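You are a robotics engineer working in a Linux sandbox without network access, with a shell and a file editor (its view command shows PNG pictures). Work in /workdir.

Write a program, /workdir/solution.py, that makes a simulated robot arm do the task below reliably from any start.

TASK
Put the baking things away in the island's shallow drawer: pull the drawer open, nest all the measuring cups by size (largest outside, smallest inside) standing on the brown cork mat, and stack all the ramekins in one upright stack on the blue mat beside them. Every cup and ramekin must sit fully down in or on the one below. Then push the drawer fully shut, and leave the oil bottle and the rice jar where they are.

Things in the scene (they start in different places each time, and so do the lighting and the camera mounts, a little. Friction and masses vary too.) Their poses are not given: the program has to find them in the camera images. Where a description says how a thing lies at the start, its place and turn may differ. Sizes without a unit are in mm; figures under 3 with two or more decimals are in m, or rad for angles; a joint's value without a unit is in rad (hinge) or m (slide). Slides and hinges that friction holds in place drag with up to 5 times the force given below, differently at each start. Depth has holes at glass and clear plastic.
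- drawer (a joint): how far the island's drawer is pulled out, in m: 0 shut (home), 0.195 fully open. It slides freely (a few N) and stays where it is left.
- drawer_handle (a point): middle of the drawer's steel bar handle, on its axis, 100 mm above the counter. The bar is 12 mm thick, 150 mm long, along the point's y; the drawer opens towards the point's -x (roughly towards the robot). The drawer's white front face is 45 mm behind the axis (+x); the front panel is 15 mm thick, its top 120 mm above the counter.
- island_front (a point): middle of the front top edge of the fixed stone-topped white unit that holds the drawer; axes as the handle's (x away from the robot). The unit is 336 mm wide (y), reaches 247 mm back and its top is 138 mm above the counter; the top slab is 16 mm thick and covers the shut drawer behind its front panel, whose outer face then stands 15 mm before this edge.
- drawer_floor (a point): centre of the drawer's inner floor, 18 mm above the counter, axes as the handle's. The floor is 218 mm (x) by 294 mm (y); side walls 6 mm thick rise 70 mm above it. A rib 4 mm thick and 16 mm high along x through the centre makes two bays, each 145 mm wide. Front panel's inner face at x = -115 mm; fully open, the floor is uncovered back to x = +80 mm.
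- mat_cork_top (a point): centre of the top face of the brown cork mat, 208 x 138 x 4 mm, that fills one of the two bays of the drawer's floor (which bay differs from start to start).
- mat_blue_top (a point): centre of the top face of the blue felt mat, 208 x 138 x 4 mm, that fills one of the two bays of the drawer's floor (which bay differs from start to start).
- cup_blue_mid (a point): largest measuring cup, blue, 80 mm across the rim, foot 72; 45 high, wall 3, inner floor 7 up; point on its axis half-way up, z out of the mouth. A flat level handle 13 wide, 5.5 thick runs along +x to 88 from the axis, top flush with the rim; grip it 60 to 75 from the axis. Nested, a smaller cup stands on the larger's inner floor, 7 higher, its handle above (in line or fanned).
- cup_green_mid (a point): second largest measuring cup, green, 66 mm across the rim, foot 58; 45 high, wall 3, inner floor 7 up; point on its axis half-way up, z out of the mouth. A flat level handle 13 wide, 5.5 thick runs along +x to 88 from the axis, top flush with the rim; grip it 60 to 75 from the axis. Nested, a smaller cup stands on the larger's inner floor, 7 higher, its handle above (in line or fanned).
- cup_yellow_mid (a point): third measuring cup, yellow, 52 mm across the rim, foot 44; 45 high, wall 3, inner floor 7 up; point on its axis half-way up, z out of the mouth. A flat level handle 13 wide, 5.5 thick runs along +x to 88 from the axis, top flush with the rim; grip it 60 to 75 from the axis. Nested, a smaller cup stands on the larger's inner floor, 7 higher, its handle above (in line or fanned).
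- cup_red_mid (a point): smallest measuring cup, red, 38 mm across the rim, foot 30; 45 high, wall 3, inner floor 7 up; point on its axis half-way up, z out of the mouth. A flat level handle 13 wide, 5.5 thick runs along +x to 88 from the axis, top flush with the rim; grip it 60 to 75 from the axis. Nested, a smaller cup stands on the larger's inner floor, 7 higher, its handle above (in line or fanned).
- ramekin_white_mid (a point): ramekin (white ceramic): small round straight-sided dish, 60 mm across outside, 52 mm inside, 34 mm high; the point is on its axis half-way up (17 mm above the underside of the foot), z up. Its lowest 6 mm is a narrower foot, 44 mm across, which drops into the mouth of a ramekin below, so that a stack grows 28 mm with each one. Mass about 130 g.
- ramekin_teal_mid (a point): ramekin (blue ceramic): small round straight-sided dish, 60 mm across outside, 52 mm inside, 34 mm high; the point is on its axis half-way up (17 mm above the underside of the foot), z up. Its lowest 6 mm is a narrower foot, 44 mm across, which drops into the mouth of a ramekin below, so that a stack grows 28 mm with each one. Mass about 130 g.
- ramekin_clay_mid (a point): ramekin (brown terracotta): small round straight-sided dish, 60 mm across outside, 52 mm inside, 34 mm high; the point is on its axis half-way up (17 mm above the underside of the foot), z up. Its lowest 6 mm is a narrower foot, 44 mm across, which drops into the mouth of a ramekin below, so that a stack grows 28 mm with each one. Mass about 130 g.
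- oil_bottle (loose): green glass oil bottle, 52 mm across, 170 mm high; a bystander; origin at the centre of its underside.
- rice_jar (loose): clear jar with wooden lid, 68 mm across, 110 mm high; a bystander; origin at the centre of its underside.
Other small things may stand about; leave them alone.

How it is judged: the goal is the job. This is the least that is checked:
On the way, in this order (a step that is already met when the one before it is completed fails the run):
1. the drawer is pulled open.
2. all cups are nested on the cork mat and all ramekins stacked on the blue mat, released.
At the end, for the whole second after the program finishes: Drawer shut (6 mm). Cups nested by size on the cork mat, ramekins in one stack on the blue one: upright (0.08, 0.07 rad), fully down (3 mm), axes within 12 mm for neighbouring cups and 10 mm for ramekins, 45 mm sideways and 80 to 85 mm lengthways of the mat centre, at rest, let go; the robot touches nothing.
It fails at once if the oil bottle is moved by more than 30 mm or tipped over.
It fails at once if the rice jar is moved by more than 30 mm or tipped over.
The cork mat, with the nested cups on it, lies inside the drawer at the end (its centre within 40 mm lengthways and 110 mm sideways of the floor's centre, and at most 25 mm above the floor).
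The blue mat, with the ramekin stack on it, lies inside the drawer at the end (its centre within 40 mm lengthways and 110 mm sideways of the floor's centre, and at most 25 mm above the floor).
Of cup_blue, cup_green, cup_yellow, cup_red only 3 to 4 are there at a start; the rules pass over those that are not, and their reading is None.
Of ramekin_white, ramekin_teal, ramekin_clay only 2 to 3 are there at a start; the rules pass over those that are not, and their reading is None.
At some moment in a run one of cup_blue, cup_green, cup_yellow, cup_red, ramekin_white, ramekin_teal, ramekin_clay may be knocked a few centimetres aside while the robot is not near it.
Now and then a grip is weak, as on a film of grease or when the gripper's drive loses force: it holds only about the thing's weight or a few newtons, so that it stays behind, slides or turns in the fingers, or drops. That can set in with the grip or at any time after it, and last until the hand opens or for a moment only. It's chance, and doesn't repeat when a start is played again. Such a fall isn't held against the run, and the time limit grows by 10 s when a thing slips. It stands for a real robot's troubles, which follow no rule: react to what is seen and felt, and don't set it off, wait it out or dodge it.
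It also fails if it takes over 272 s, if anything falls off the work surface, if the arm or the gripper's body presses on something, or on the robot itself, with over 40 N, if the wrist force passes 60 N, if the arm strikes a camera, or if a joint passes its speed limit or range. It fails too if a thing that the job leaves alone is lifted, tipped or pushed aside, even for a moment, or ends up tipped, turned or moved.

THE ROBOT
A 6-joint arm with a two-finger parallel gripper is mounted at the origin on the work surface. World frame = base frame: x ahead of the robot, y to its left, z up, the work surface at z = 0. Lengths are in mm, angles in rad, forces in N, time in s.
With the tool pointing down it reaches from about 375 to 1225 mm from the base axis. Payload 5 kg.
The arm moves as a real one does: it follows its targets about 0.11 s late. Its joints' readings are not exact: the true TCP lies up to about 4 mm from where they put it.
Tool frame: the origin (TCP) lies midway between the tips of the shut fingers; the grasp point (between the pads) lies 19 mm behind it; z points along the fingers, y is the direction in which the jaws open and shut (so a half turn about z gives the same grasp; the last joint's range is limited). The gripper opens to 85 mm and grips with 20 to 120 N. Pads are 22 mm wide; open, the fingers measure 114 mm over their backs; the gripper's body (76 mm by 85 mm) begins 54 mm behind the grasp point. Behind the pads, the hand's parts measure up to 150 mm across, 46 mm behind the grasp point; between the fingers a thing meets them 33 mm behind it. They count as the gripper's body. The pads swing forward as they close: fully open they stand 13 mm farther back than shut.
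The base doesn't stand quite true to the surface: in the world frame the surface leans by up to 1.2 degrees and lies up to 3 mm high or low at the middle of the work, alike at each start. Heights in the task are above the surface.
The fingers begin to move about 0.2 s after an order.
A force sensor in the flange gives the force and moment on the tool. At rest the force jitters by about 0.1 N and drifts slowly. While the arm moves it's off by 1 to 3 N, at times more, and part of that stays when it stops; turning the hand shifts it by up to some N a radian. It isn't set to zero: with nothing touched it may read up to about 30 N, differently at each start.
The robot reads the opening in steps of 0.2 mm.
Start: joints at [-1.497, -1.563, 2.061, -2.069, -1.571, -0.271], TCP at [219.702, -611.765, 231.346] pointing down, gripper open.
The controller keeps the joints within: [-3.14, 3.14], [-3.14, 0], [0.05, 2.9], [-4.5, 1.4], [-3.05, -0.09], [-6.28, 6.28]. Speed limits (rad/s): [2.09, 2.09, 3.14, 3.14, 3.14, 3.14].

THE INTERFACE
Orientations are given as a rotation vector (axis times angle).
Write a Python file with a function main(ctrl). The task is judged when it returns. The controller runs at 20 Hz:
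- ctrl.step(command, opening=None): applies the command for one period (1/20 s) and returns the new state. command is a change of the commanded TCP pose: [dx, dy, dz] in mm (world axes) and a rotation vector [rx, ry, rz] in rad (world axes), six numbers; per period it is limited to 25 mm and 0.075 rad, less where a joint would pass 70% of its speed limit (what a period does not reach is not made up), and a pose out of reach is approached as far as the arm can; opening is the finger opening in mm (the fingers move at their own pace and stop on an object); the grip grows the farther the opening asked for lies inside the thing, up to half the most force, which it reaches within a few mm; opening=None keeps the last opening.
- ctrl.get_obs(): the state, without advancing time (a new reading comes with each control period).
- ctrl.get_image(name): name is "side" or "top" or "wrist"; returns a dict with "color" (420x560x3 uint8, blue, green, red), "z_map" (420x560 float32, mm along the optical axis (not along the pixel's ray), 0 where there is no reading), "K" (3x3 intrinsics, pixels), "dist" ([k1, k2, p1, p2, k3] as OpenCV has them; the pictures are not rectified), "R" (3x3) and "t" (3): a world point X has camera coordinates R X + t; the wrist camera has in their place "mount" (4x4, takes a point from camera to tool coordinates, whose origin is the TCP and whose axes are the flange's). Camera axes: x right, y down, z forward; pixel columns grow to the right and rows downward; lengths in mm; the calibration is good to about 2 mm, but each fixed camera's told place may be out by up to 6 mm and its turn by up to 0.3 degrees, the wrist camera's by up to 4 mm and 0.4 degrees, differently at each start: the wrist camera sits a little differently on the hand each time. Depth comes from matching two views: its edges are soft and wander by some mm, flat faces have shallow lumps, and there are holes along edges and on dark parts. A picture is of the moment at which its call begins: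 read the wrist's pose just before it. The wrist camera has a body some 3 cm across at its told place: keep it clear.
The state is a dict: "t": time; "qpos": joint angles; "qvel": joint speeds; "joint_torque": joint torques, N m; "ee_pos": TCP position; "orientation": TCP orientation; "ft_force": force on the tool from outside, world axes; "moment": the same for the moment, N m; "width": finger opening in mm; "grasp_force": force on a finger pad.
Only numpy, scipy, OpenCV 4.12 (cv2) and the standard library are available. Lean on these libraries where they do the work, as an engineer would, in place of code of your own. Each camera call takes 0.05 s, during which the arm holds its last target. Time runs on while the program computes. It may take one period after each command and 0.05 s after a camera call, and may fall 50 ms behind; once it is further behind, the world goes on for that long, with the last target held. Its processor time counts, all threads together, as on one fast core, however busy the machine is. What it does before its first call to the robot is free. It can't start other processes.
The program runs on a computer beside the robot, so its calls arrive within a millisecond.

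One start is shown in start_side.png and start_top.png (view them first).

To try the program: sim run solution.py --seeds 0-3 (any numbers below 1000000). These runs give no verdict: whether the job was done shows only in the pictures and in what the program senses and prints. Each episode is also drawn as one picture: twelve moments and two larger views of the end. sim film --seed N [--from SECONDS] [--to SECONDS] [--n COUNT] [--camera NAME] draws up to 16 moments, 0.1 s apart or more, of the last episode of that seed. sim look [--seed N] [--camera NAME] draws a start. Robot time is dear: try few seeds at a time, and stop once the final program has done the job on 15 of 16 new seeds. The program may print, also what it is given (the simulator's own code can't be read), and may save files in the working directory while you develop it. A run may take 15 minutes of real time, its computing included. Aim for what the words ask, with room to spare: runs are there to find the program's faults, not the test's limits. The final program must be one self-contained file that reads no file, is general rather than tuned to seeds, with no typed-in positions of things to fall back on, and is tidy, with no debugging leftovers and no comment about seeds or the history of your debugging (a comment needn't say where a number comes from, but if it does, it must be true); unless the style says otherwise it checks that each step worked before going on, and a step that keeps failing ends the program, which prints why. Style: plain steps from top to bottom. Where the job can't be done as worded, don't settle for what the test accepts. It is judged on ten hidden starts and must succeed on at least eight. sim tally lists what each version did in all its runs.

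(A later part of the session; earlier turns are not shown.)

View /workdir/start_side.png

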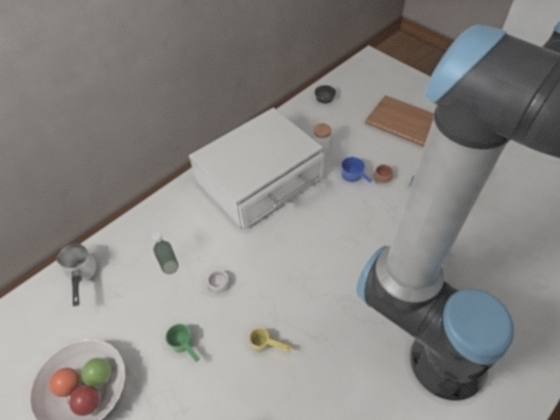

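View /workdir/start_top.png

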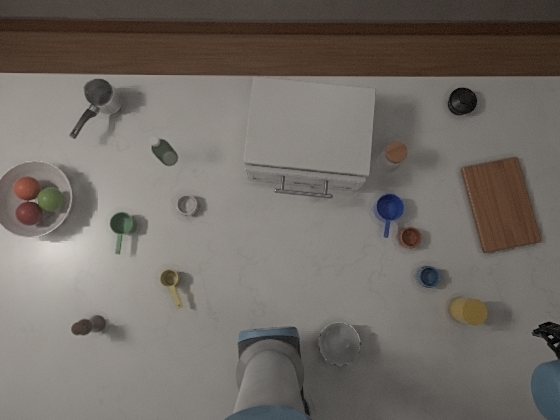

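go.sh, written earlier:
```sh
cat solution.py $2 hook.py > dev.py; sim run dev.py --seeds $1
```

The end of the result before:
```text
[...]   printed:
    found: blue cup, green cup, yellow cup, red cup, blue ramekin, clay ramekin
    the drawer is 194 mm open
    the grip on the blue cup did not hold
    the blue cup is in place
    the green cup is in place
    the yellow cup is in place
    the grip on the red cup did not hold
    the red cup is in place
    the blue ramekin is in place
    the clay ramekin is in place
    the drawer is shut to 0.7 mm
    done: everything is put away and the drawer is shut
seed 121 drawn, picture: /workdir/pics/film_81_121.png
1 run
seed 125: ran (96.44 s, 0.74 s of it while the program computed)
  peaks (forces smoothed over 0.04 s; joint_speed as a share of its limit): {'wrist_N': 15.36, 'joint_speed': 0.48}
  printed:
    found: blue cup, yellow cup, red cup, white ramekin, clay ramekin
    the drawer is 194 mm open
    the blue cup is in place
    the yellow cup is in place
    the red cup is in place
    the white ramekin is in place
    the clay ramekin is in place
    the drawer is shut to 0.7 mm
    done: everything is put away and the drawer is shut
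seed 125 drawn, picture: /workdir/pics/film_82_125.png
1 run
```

```bash
cd /workdir; md5sum solution.py; sim run solution.py --seeds 200-207 | tee f1.txt | grep -v "is in place"
```

```text
25c833ed1bc4b66b1f6299989b6a479e  solution.py
seed 200: ran (112.03 s, 1.58 s of it while the program computed)
  peaks (forces smoothed over 0.04 s; joint_speed as a share of its limit): {'wrist_N': 15.54, 'joint_speed': 0.5}
  printed:
    found: blue cup, green cup, red cup, white ramekin, blue ramekin, clay ramekin
    the drawer is 194 mm open
    the drawer is shut to 0.8 mm
    done: everything is put away and the drawer is shut
seed 201: ran (135.07 s, 2.52 s of it while the program computed)
  peaks (forces smoothed over 0.04 s; joint_speed as a share of its limit): {'wrist_N': 15.65, 'joint_speed': 0.53}
  printed:
    found: green cup, yellow cup, red cup, white ramekin, blue ramekin, clay ramekin
    the drawer is 194 mm open
    the grip on the yellow cup did not hold
    the white ramekin is 48 mm from where it was
    the white ramekin is hemmed in
    the drawer is shut to 0.8 mm
    done: everything is put away and the drawer is shut
seed 202: ran (97.54 s, 0.94 s of it while the program computed)
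  peaks (forces smoothed over 0.04 s; joint_speed as a share of its limit): {'wrist_N': 15.76, 'joint_speed': 0.47}
  printed:
    found: green cup, yellow cup, red cup, white ramekin, clay ramekin
    the drawer is 195 mm open
    the green cup has moved 35 mm in the drawer
    the drawer is shut to 1.4 mm
    done: everything is put away and the drawer is shut
seed 203: ran (154.57 s, 2.38 s of it while the program computed)
  peaks (forces smoothed over 0.04 s; joint_speed as a share of its limit): {'wrist_N': 20.44, 'joint_speed': 0.52}
  printed:
    found: blue cup, green cup, yellow cup, red cup, white ramekin, blue ramekin, clay ramekin
    moving the clay ramekin out of the drawer's way
    the grip on the clay ramekin did not hold
    the clay ramekin is 44 mm from where it was
    moving the yellow cup out of the drawer's way
    the drawer is 194 mm open
    the drawer is shut to 0.5 mm
    done: everything is put away and the drawer is shut
seed 204: ran (120.32 s, 1.52 s of it while the program computed)
  peaks (forces smoothed over 0.04 s; joint_speed as a share of its limit): {'wrist_N': 16.43, 'joint_speed': 0.49}
  printed:
    found: blue cup, green cup, red cup, white ramekin, blue ramekin, clay ramekin
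    moving the green cup out of the drawer's way
    the drawer is 194 mm open
    the blue cup is 39 mm from where it was
    the drawer is shut to 0.9 mm
    done: everything is put away and the drawer is shut
seed 205: ran (138.07 s, 1.72 s of it while the program computed)
  peaks (forces smoothed over 0.04 s; joint_speed as a share of its limit): {'wrist_N': 17.08, 'joint_speed': 0.51}
  printed:
    found: blue cup, green cup, yellow cup, red cup, white ramekin, blue ramekin, clay ramekin
    moving the blue ramekin out of the drawer's way
    the drawer is 195 mm open
    the drawer is shut to 1.2 mm
    done: everything is put away and the drawer is shut
seed 206: ran (136.82 s, 1.77 s of it while the program computed)
  peaks (forces smoothed over 0.04 s; joint_speed as a share of its limit): {'wrist_N': 20.48, 'joint_speed': 0.54}
  printed:
    found: blue cup, green cup, yellow cup, red cup, white ramekin, blue ramekin, clay ramekin
    moving the clay ramekin out of the drawer's way
    the drawer is 195 mm open
    the red cup is 66 mm from where it was
    the drawer is shut to 0.7 mm
    done: everything is put away and the drawer is shut
seed 207: ran (119.45 s, 1.2 s of it while the program computed)
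  peaks (forces smoothed over 0.04 s; joint_speed as a share of its limit): {'wrist_N': 16.08, 'joint_speed': 0.53}
  printed:
    found: green cup, yellow cup, red cup, white ramekin, blue ramekin, clay ramekin
    moving the red cup out of the drawer's way
    the drawer is 194 mm open
    the white ramekin is 51 mm from where it was
    the drawer is shut to 1.0 mm
    done: everything is put away and the drawer is shut
seed 200 drawn, picture: /workdir/pics/film_90_200.png
seed 201 drawn, picture: /workdir/pics/film_90_201.png
seed 202 drawn, picture: /workdir/pics/film_90_202.png
seed 203 drawn, picture: /workdir/pics/film_90_203.png
seed 204 drawn, picture: /workdir/pics/film_90_204.png
seed 205 drawn, picture: /workdir/pics/film_90_205.png
seed 206 drawn, picture: /workdir/pics/film_90_206.png
seed 207 drawn, picture: /workdir/pics/film_90_207.png
8 run
```

```bash
cd /workdir; sim run solution.py --seeds 208-215 | tee f2.txt | grep -v "is in place"
```

```text
seed 208: ran (128.17 s, 2.02 s of it while the program computed)
  peaks (forces smoothed over 0.04 s; joint_speed as a share of its limit): {'wrist_N': 17.85, 'joint_speed': 0.54}
  printed:
    found: blue cup, green cup, yellow cup, blue ramekin, clay ramekin
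    moving the blue ramekin out of the drawer's way
    the drawer is 194 mm open
    the blue cup has moved since it was seen
    the blue cup is 68 mm from where it was
    the blue cup is hemmed in
    the drawer is shut to 0.6 mm
    done: everything is put away and the drawer is shut
seed 209: ran (112.03 s, 1.68 s of it while the program computed)
  peaks (forces smoothed over 0.04 s; joint_speed as a share of its limit): {'wrist_N': 15.94, 'joint_speed': 0.52}
  printed:
    found: blue cup, yellow cup, red cup, white ramekin, blue ramekin, clay ramekin
    the drawer is 194 mm open
    the drawer is shut to 0.7 mm
    done: everything is put away and the drawer is shut
seed 210: ran (156.35 s, 5.05 s of it while the program computed)
  peaks (forces smoothed over 0.04 s; joint_speed as a share of its limit): {'wrist_N': 12.22, 'joint_speed': 0.49}
  printed:
    found: blue cup, green cup, red cup, white ramekin, blue ramekin, clay ramekin
    the drawer is 194 mm open
    the grip on the green cup did not hold
    the red cup is 85 mm from where it was
    the green cup has to be put in its place again
    the green cup has to be put in its place again
    the green cup has to be put in its place again
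    the green cup has to be put in its place again
    the green cup has to be put in its place again
    gave up: the red cup cannot be put away
seed 211: ran (109.88 s, 1.23 s of it while the program computed)
  peaks (forces smoothed over 0.04 s; joint_speed as a share of its limit): {'wrist_N': 15.6, 'joint_speed': 0.49}
  printed:
    found: blue cup, green cup, yellow cup, red cup, white ramekin, blue ramekin
    the drawer is 194 mm open
    the blue ramekin is 32 mm from where it was
    the drawer is shut to 0.3 mm
    done: everything is put away and the drawer is shut
seed 212: ran (136.6 s, 1.95 s of it while the program computed)
  peaks (forces smoothed over 0.04 s; joint_speed as a share of its limit): {'wrist_N': 17.52, 'joint_speed': 0.53}
  printed:
    found: blue cup, green cup, yellow cup, red cup, white ramekin, blue ramekin, clay ramekin
    moving the yellow cup out of the drawer's way
    the drawer is 194 mm open
    the drawer is shut to 1.0 mm
    done: everything is put away and the drawer is shut
seed 213: ran (101.17 s, 1.27 s of it while the program computed)
  peaks (forces smoothed over 0.04 s; joint_speed as a share of its limit): {'wrist_N': 16.46, 'joint_speed': 0.48}
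  printed:
    found: blue cup, green cup, red cup, white ramekin, blue ramekin
    the drawer is 194 mm open
    the drawer is shut to 0.3 mm
    done: everything is put away and the drawer is shut
seed 214: ran (111.81 s, 1.16 s of it while the program computed)
  peaks (forces smoothed over 0.04 s; joint_speed as a share of its limit): {'wrist_N': 15.02, 'joint_speed': 0.53}
  printed:
    found: blue cup, green cup, yellow cup, red cup, white ramekin, clay ramekin
    the drawer is 195 mm open
    the clay ramekin is 30 mm from where it was
    the drawer is shut to 0.9 mm
    done: everything is put away and the drawer is shut
seed 215: ran (118.97 s, 1.72 s of it while the program computed)
  peaks (forces smoothed over 0.04 s; joint_speed as a share of its limit): {'wrist_N': 18.34, 'joint_speed': 0.49}
  printed:
    found: blue cup, green cup, red cup, white ramekin, blue ramekin, clay ramekin
    the drawer is 195 mm open
    the grip on the blue cup did not hold
    the drawer is shut to 0.8 mm
    done: everything is put away and the drawer is shut
seed 208 drawn, picture: /workdir/pics/film_98_208.png
seed 209 drawn, picture: /workdir/pics/film_98_209.png
seed 210 drawn, picture: /workdir/pics/film_98_210.png
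seed 211 drawn, picture: /workdir/pics/film_98_211.png
seed 212 drawn, picture: /workdir/pics/film_98_212.png
seed 213 drawn, picture: /workdir/pics/film_98_213.png
seed 214 drawn, picture: /workdir/pics/film_98_214.png
seed 215 drawn, picture: /workdir/pics/film_98_215.png
8 run
```

```bash
cd /workdir; cat f1.txt f2.txt | grep -E "^seed [0-9]+: ran" | sed -E 's/seed ([0-9]+): ran \(([0-9.]+).*/\1 \2/' > times.txt; while read s t; do a=$(python3 -c "print(round($t-13.6,1))"); sim film --seed $s --from $a --to $(python3 -c "print($a+0.1)") --n 1 --camera wrist; done < times.txt | awk '{print $2}' > parts.txt; python3 -c "
import cv2,numpy as np
F=[l.strip() for l in open('parts.txt')]; I=[cv2.imread(f) for f in F]; print(F,I[0].shape)
I=[cv2.resize(i[:,:i.shape[0]*4//3],(480,360)) for i in I]
for i,f in zip(I,F): cv2.putText(i,f[-7:-4],(400,25),0,.8,(0,0,255),2)
cv2.imwrite('m.png',np.vstack([np.hstack(I[i:i+4]) for i in range(0,16,4)]))"; sim film --seed 210 --from 48 --to 75 --n 16 --camera wrist
```

View /workdir/m.png

View /workdir/pics/film_98_210.png

```text
['/workdir/pics/part_1_200.png', '/workdir/pics/part_2_201.png', '/workdir/pics/part_3_202.png', '/workdir/pics/part_4_203.png', '/workdir/pics/part_5_204.png', '/workdir/pics/part_6_205.png', '/workdir/pics/part_7_206.png', '/workdir/pics/part_8_207.png', '/workdir/pics/part_9_208.png', '/workdir/pics/part_10_209.png', '/workdir/pics/part_11_210.png', '/workdir/pics/part_12_211.png', '/workdir/pics/part_13_212.png', '/workdir/pics/part_14_213.png', '/workdir/pics/part_15_214.png', '/workdir/pics/part_16_215.png'] (450, 1200, 3)
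picture: /workdir/pics/part_17_210.png
```

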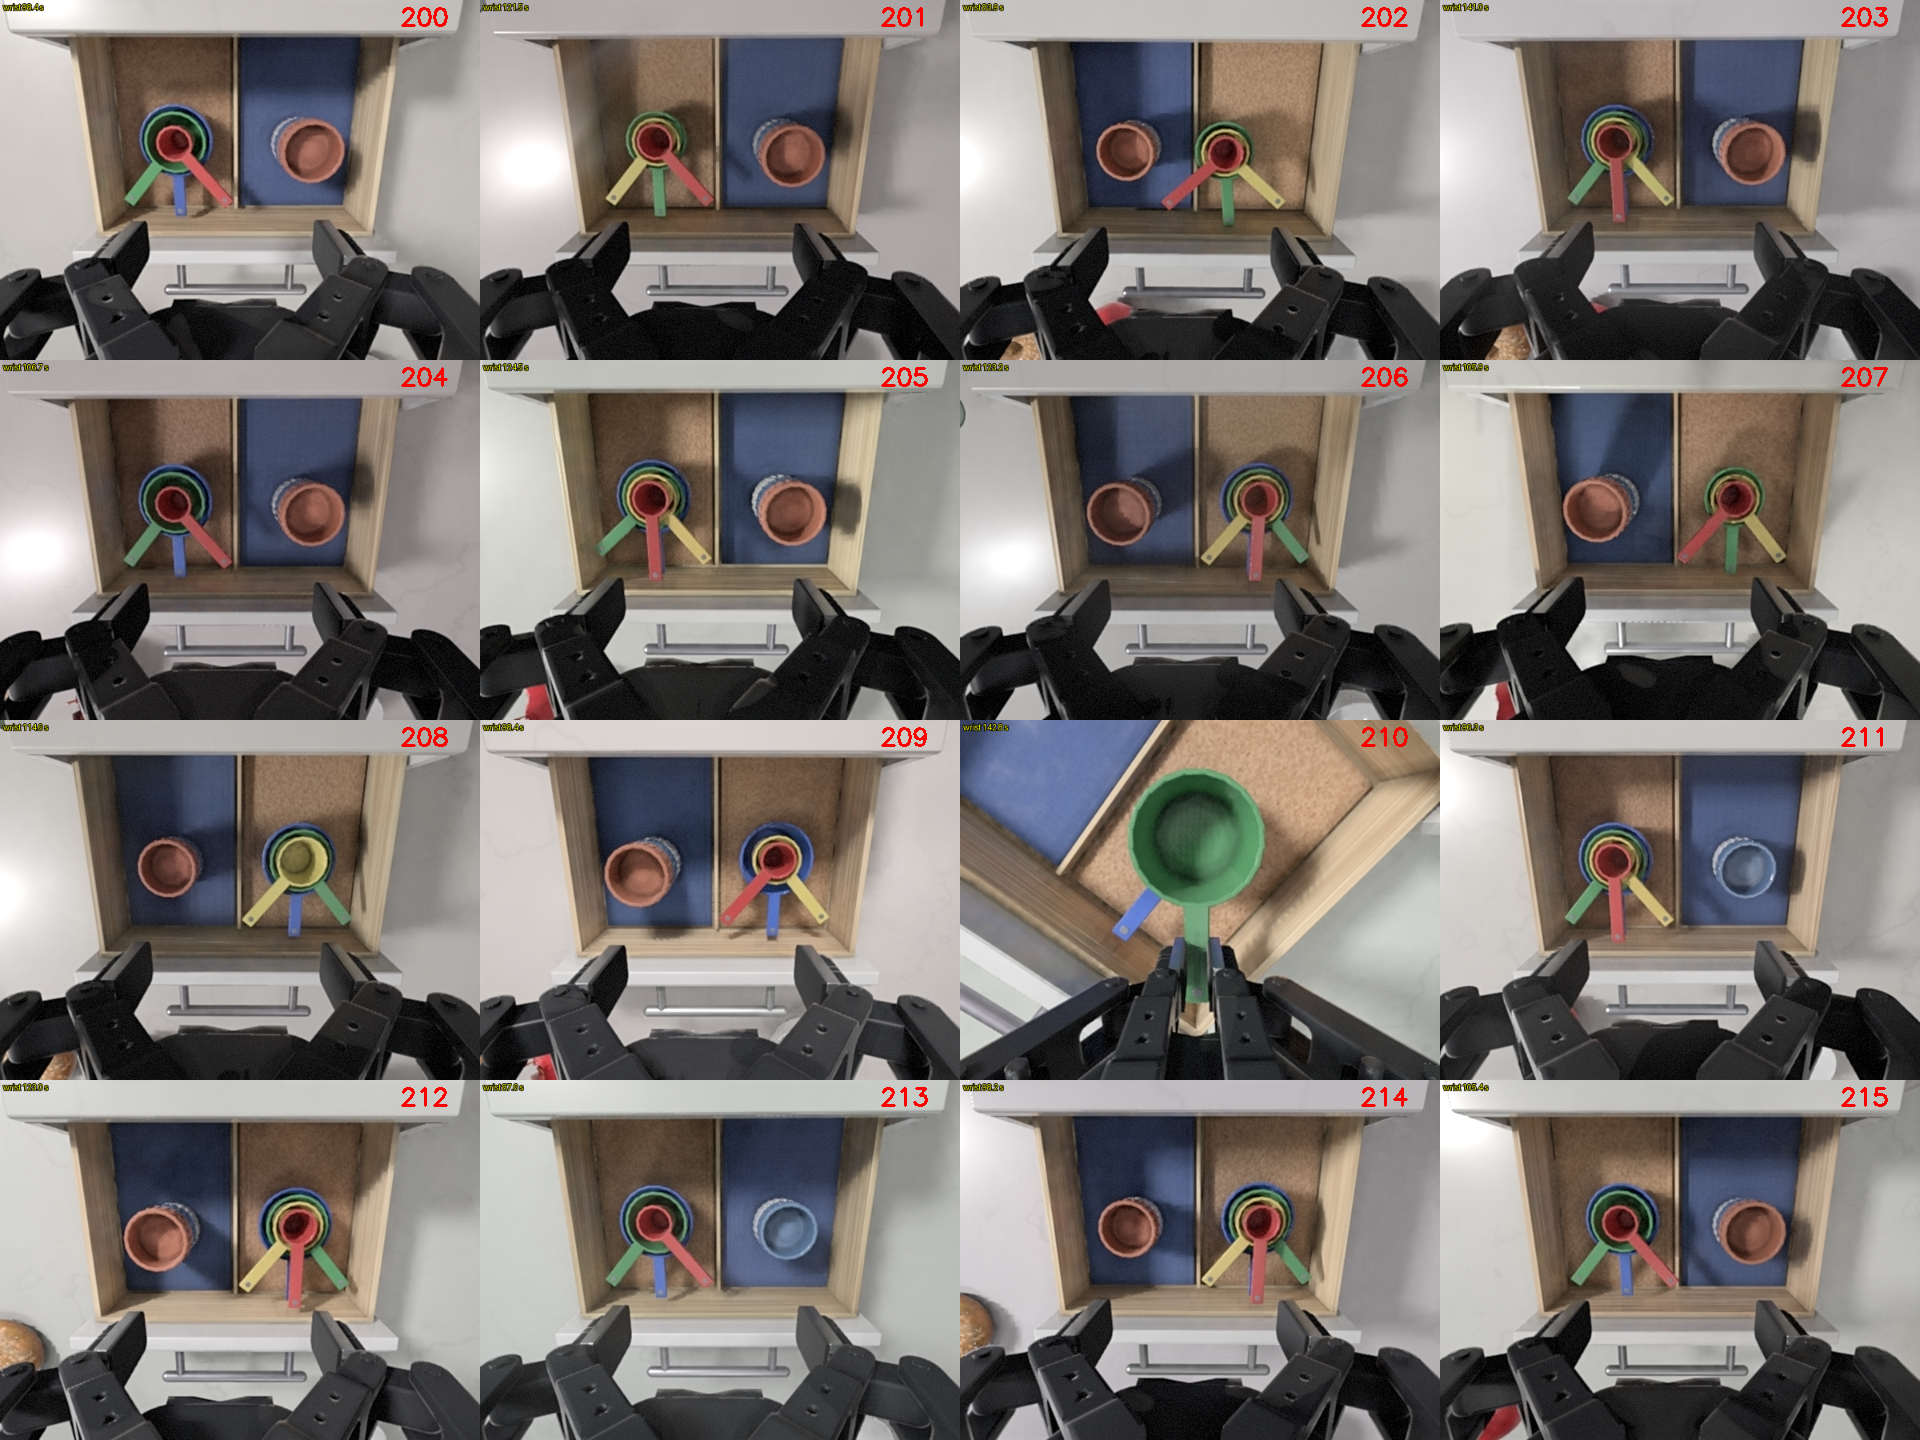

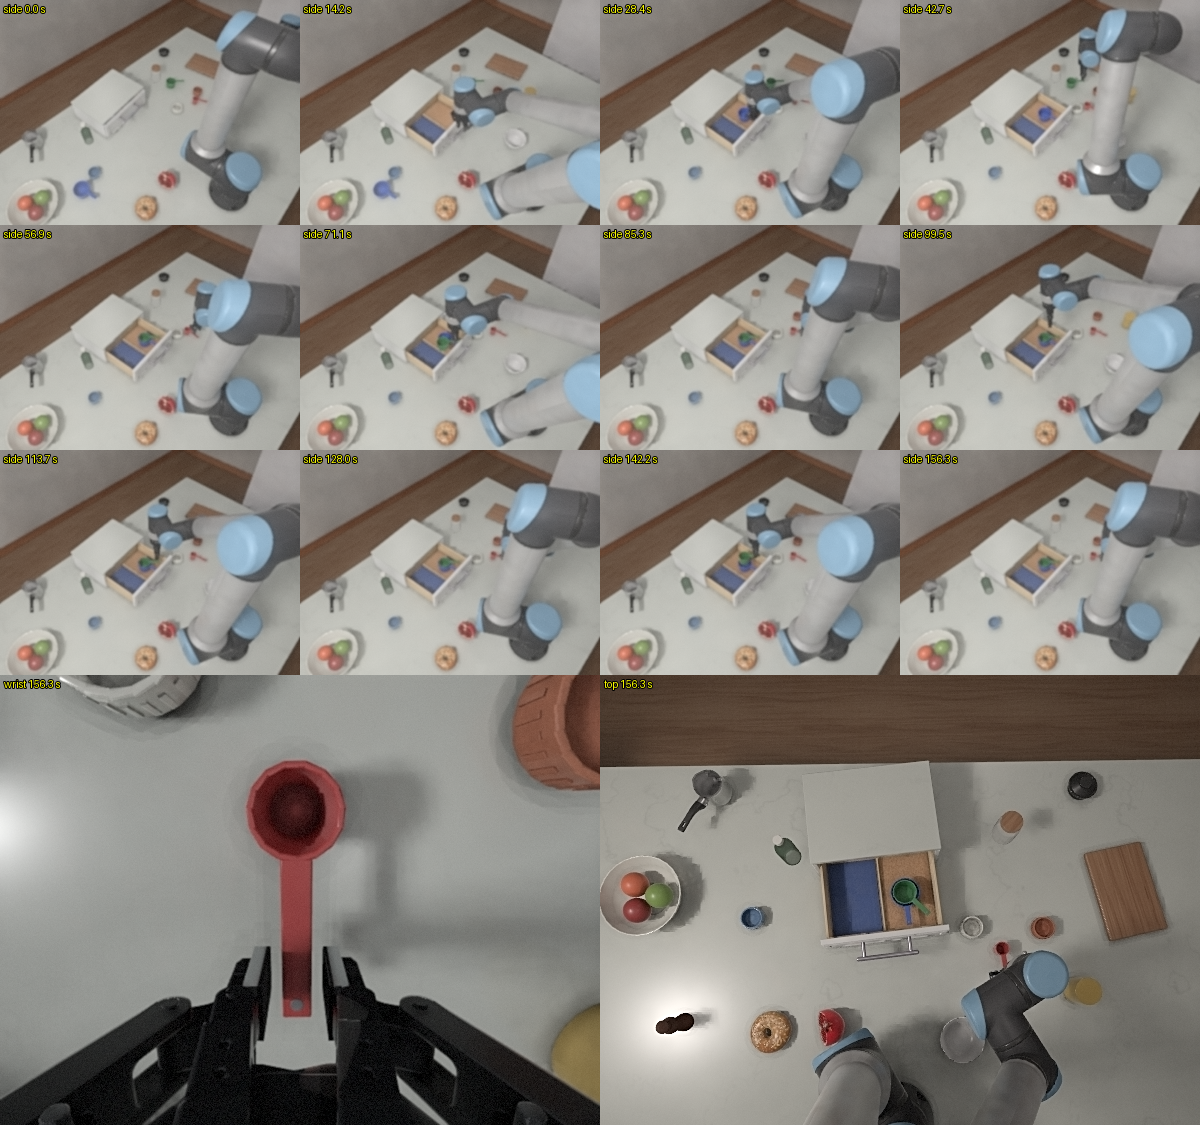

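```bash
cd /workdir; cat > dbg.py <<'E'

_pid=place_in_drawer
def place_in_drawer(scene,kind,held,stack):
    r=_pid(scene,kind,held,stack)
    if r is None:
        print('NONE',kind.name,held.p.round(1),round(held.yaw,2),scene.opening,{k.name:(scene.island.local(p.p).round().tolist(),round(p.yaw,2)) for k,p in scene.dishes.items()})
        _pk.dump((scene.island,scene.opening,scene.cork_side,[(k.name,p.p,p.r.as_quat()) for k,p in scene.dishes.items()],held.p,held.r.as_quat())[1:]+(scene.island.p,scene.island.yaw),open('d/none.pkl','wb'))
        raise Failure('dbg')
    return r
E
sh go.sh 210 dbg.py
```

View /workdir/pics/part_17_210.png

```text
seed 210: ran (52.43 s, 0.97 s of it while the program computed)
  peaks (forces smoothed over 0.04 s; joint_speed as a share of its limit): {'wrist_N': 14.47, 'joint_speed': 0.46}
  printed:
    0.7 found: blue cup, green cup, red cup, white ramekin, blue ramekin, clay ramekin
    16.7 the drawer is 193 mm open
    30.2 the blue cup is in place
    44.5 the green cup is in place
    47.3 the red cup is 74 mm from where it was
    51.1 NONE red cup [ 66.9   0.2 -35.3] -3.11 193.39385479817838 {'white ramekin': ([-206.0, -249.0, -3.0], np.float64(0.0)), 'blue ramekin': ([-106.0, 356.0, -3.0], np.float64(0.0)), 'clay ramekin': ([-230.0, -443.0, -3.0], np.float64(0.0)), 'blue cup': ([-90.0, -65.0, 22.0], np.float64(-3.07)), 'green cup': ([-90.0, -63.0, 28.0], np.float64(-2.35)), 'red cup': ([-243.0, -288.0, -2.0], np.float64(3.03))}
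    51.1 gave up: dbg
    log 589
seed 210 drawn, picture: /workdir/pics/film_99_210.png
1 run
```

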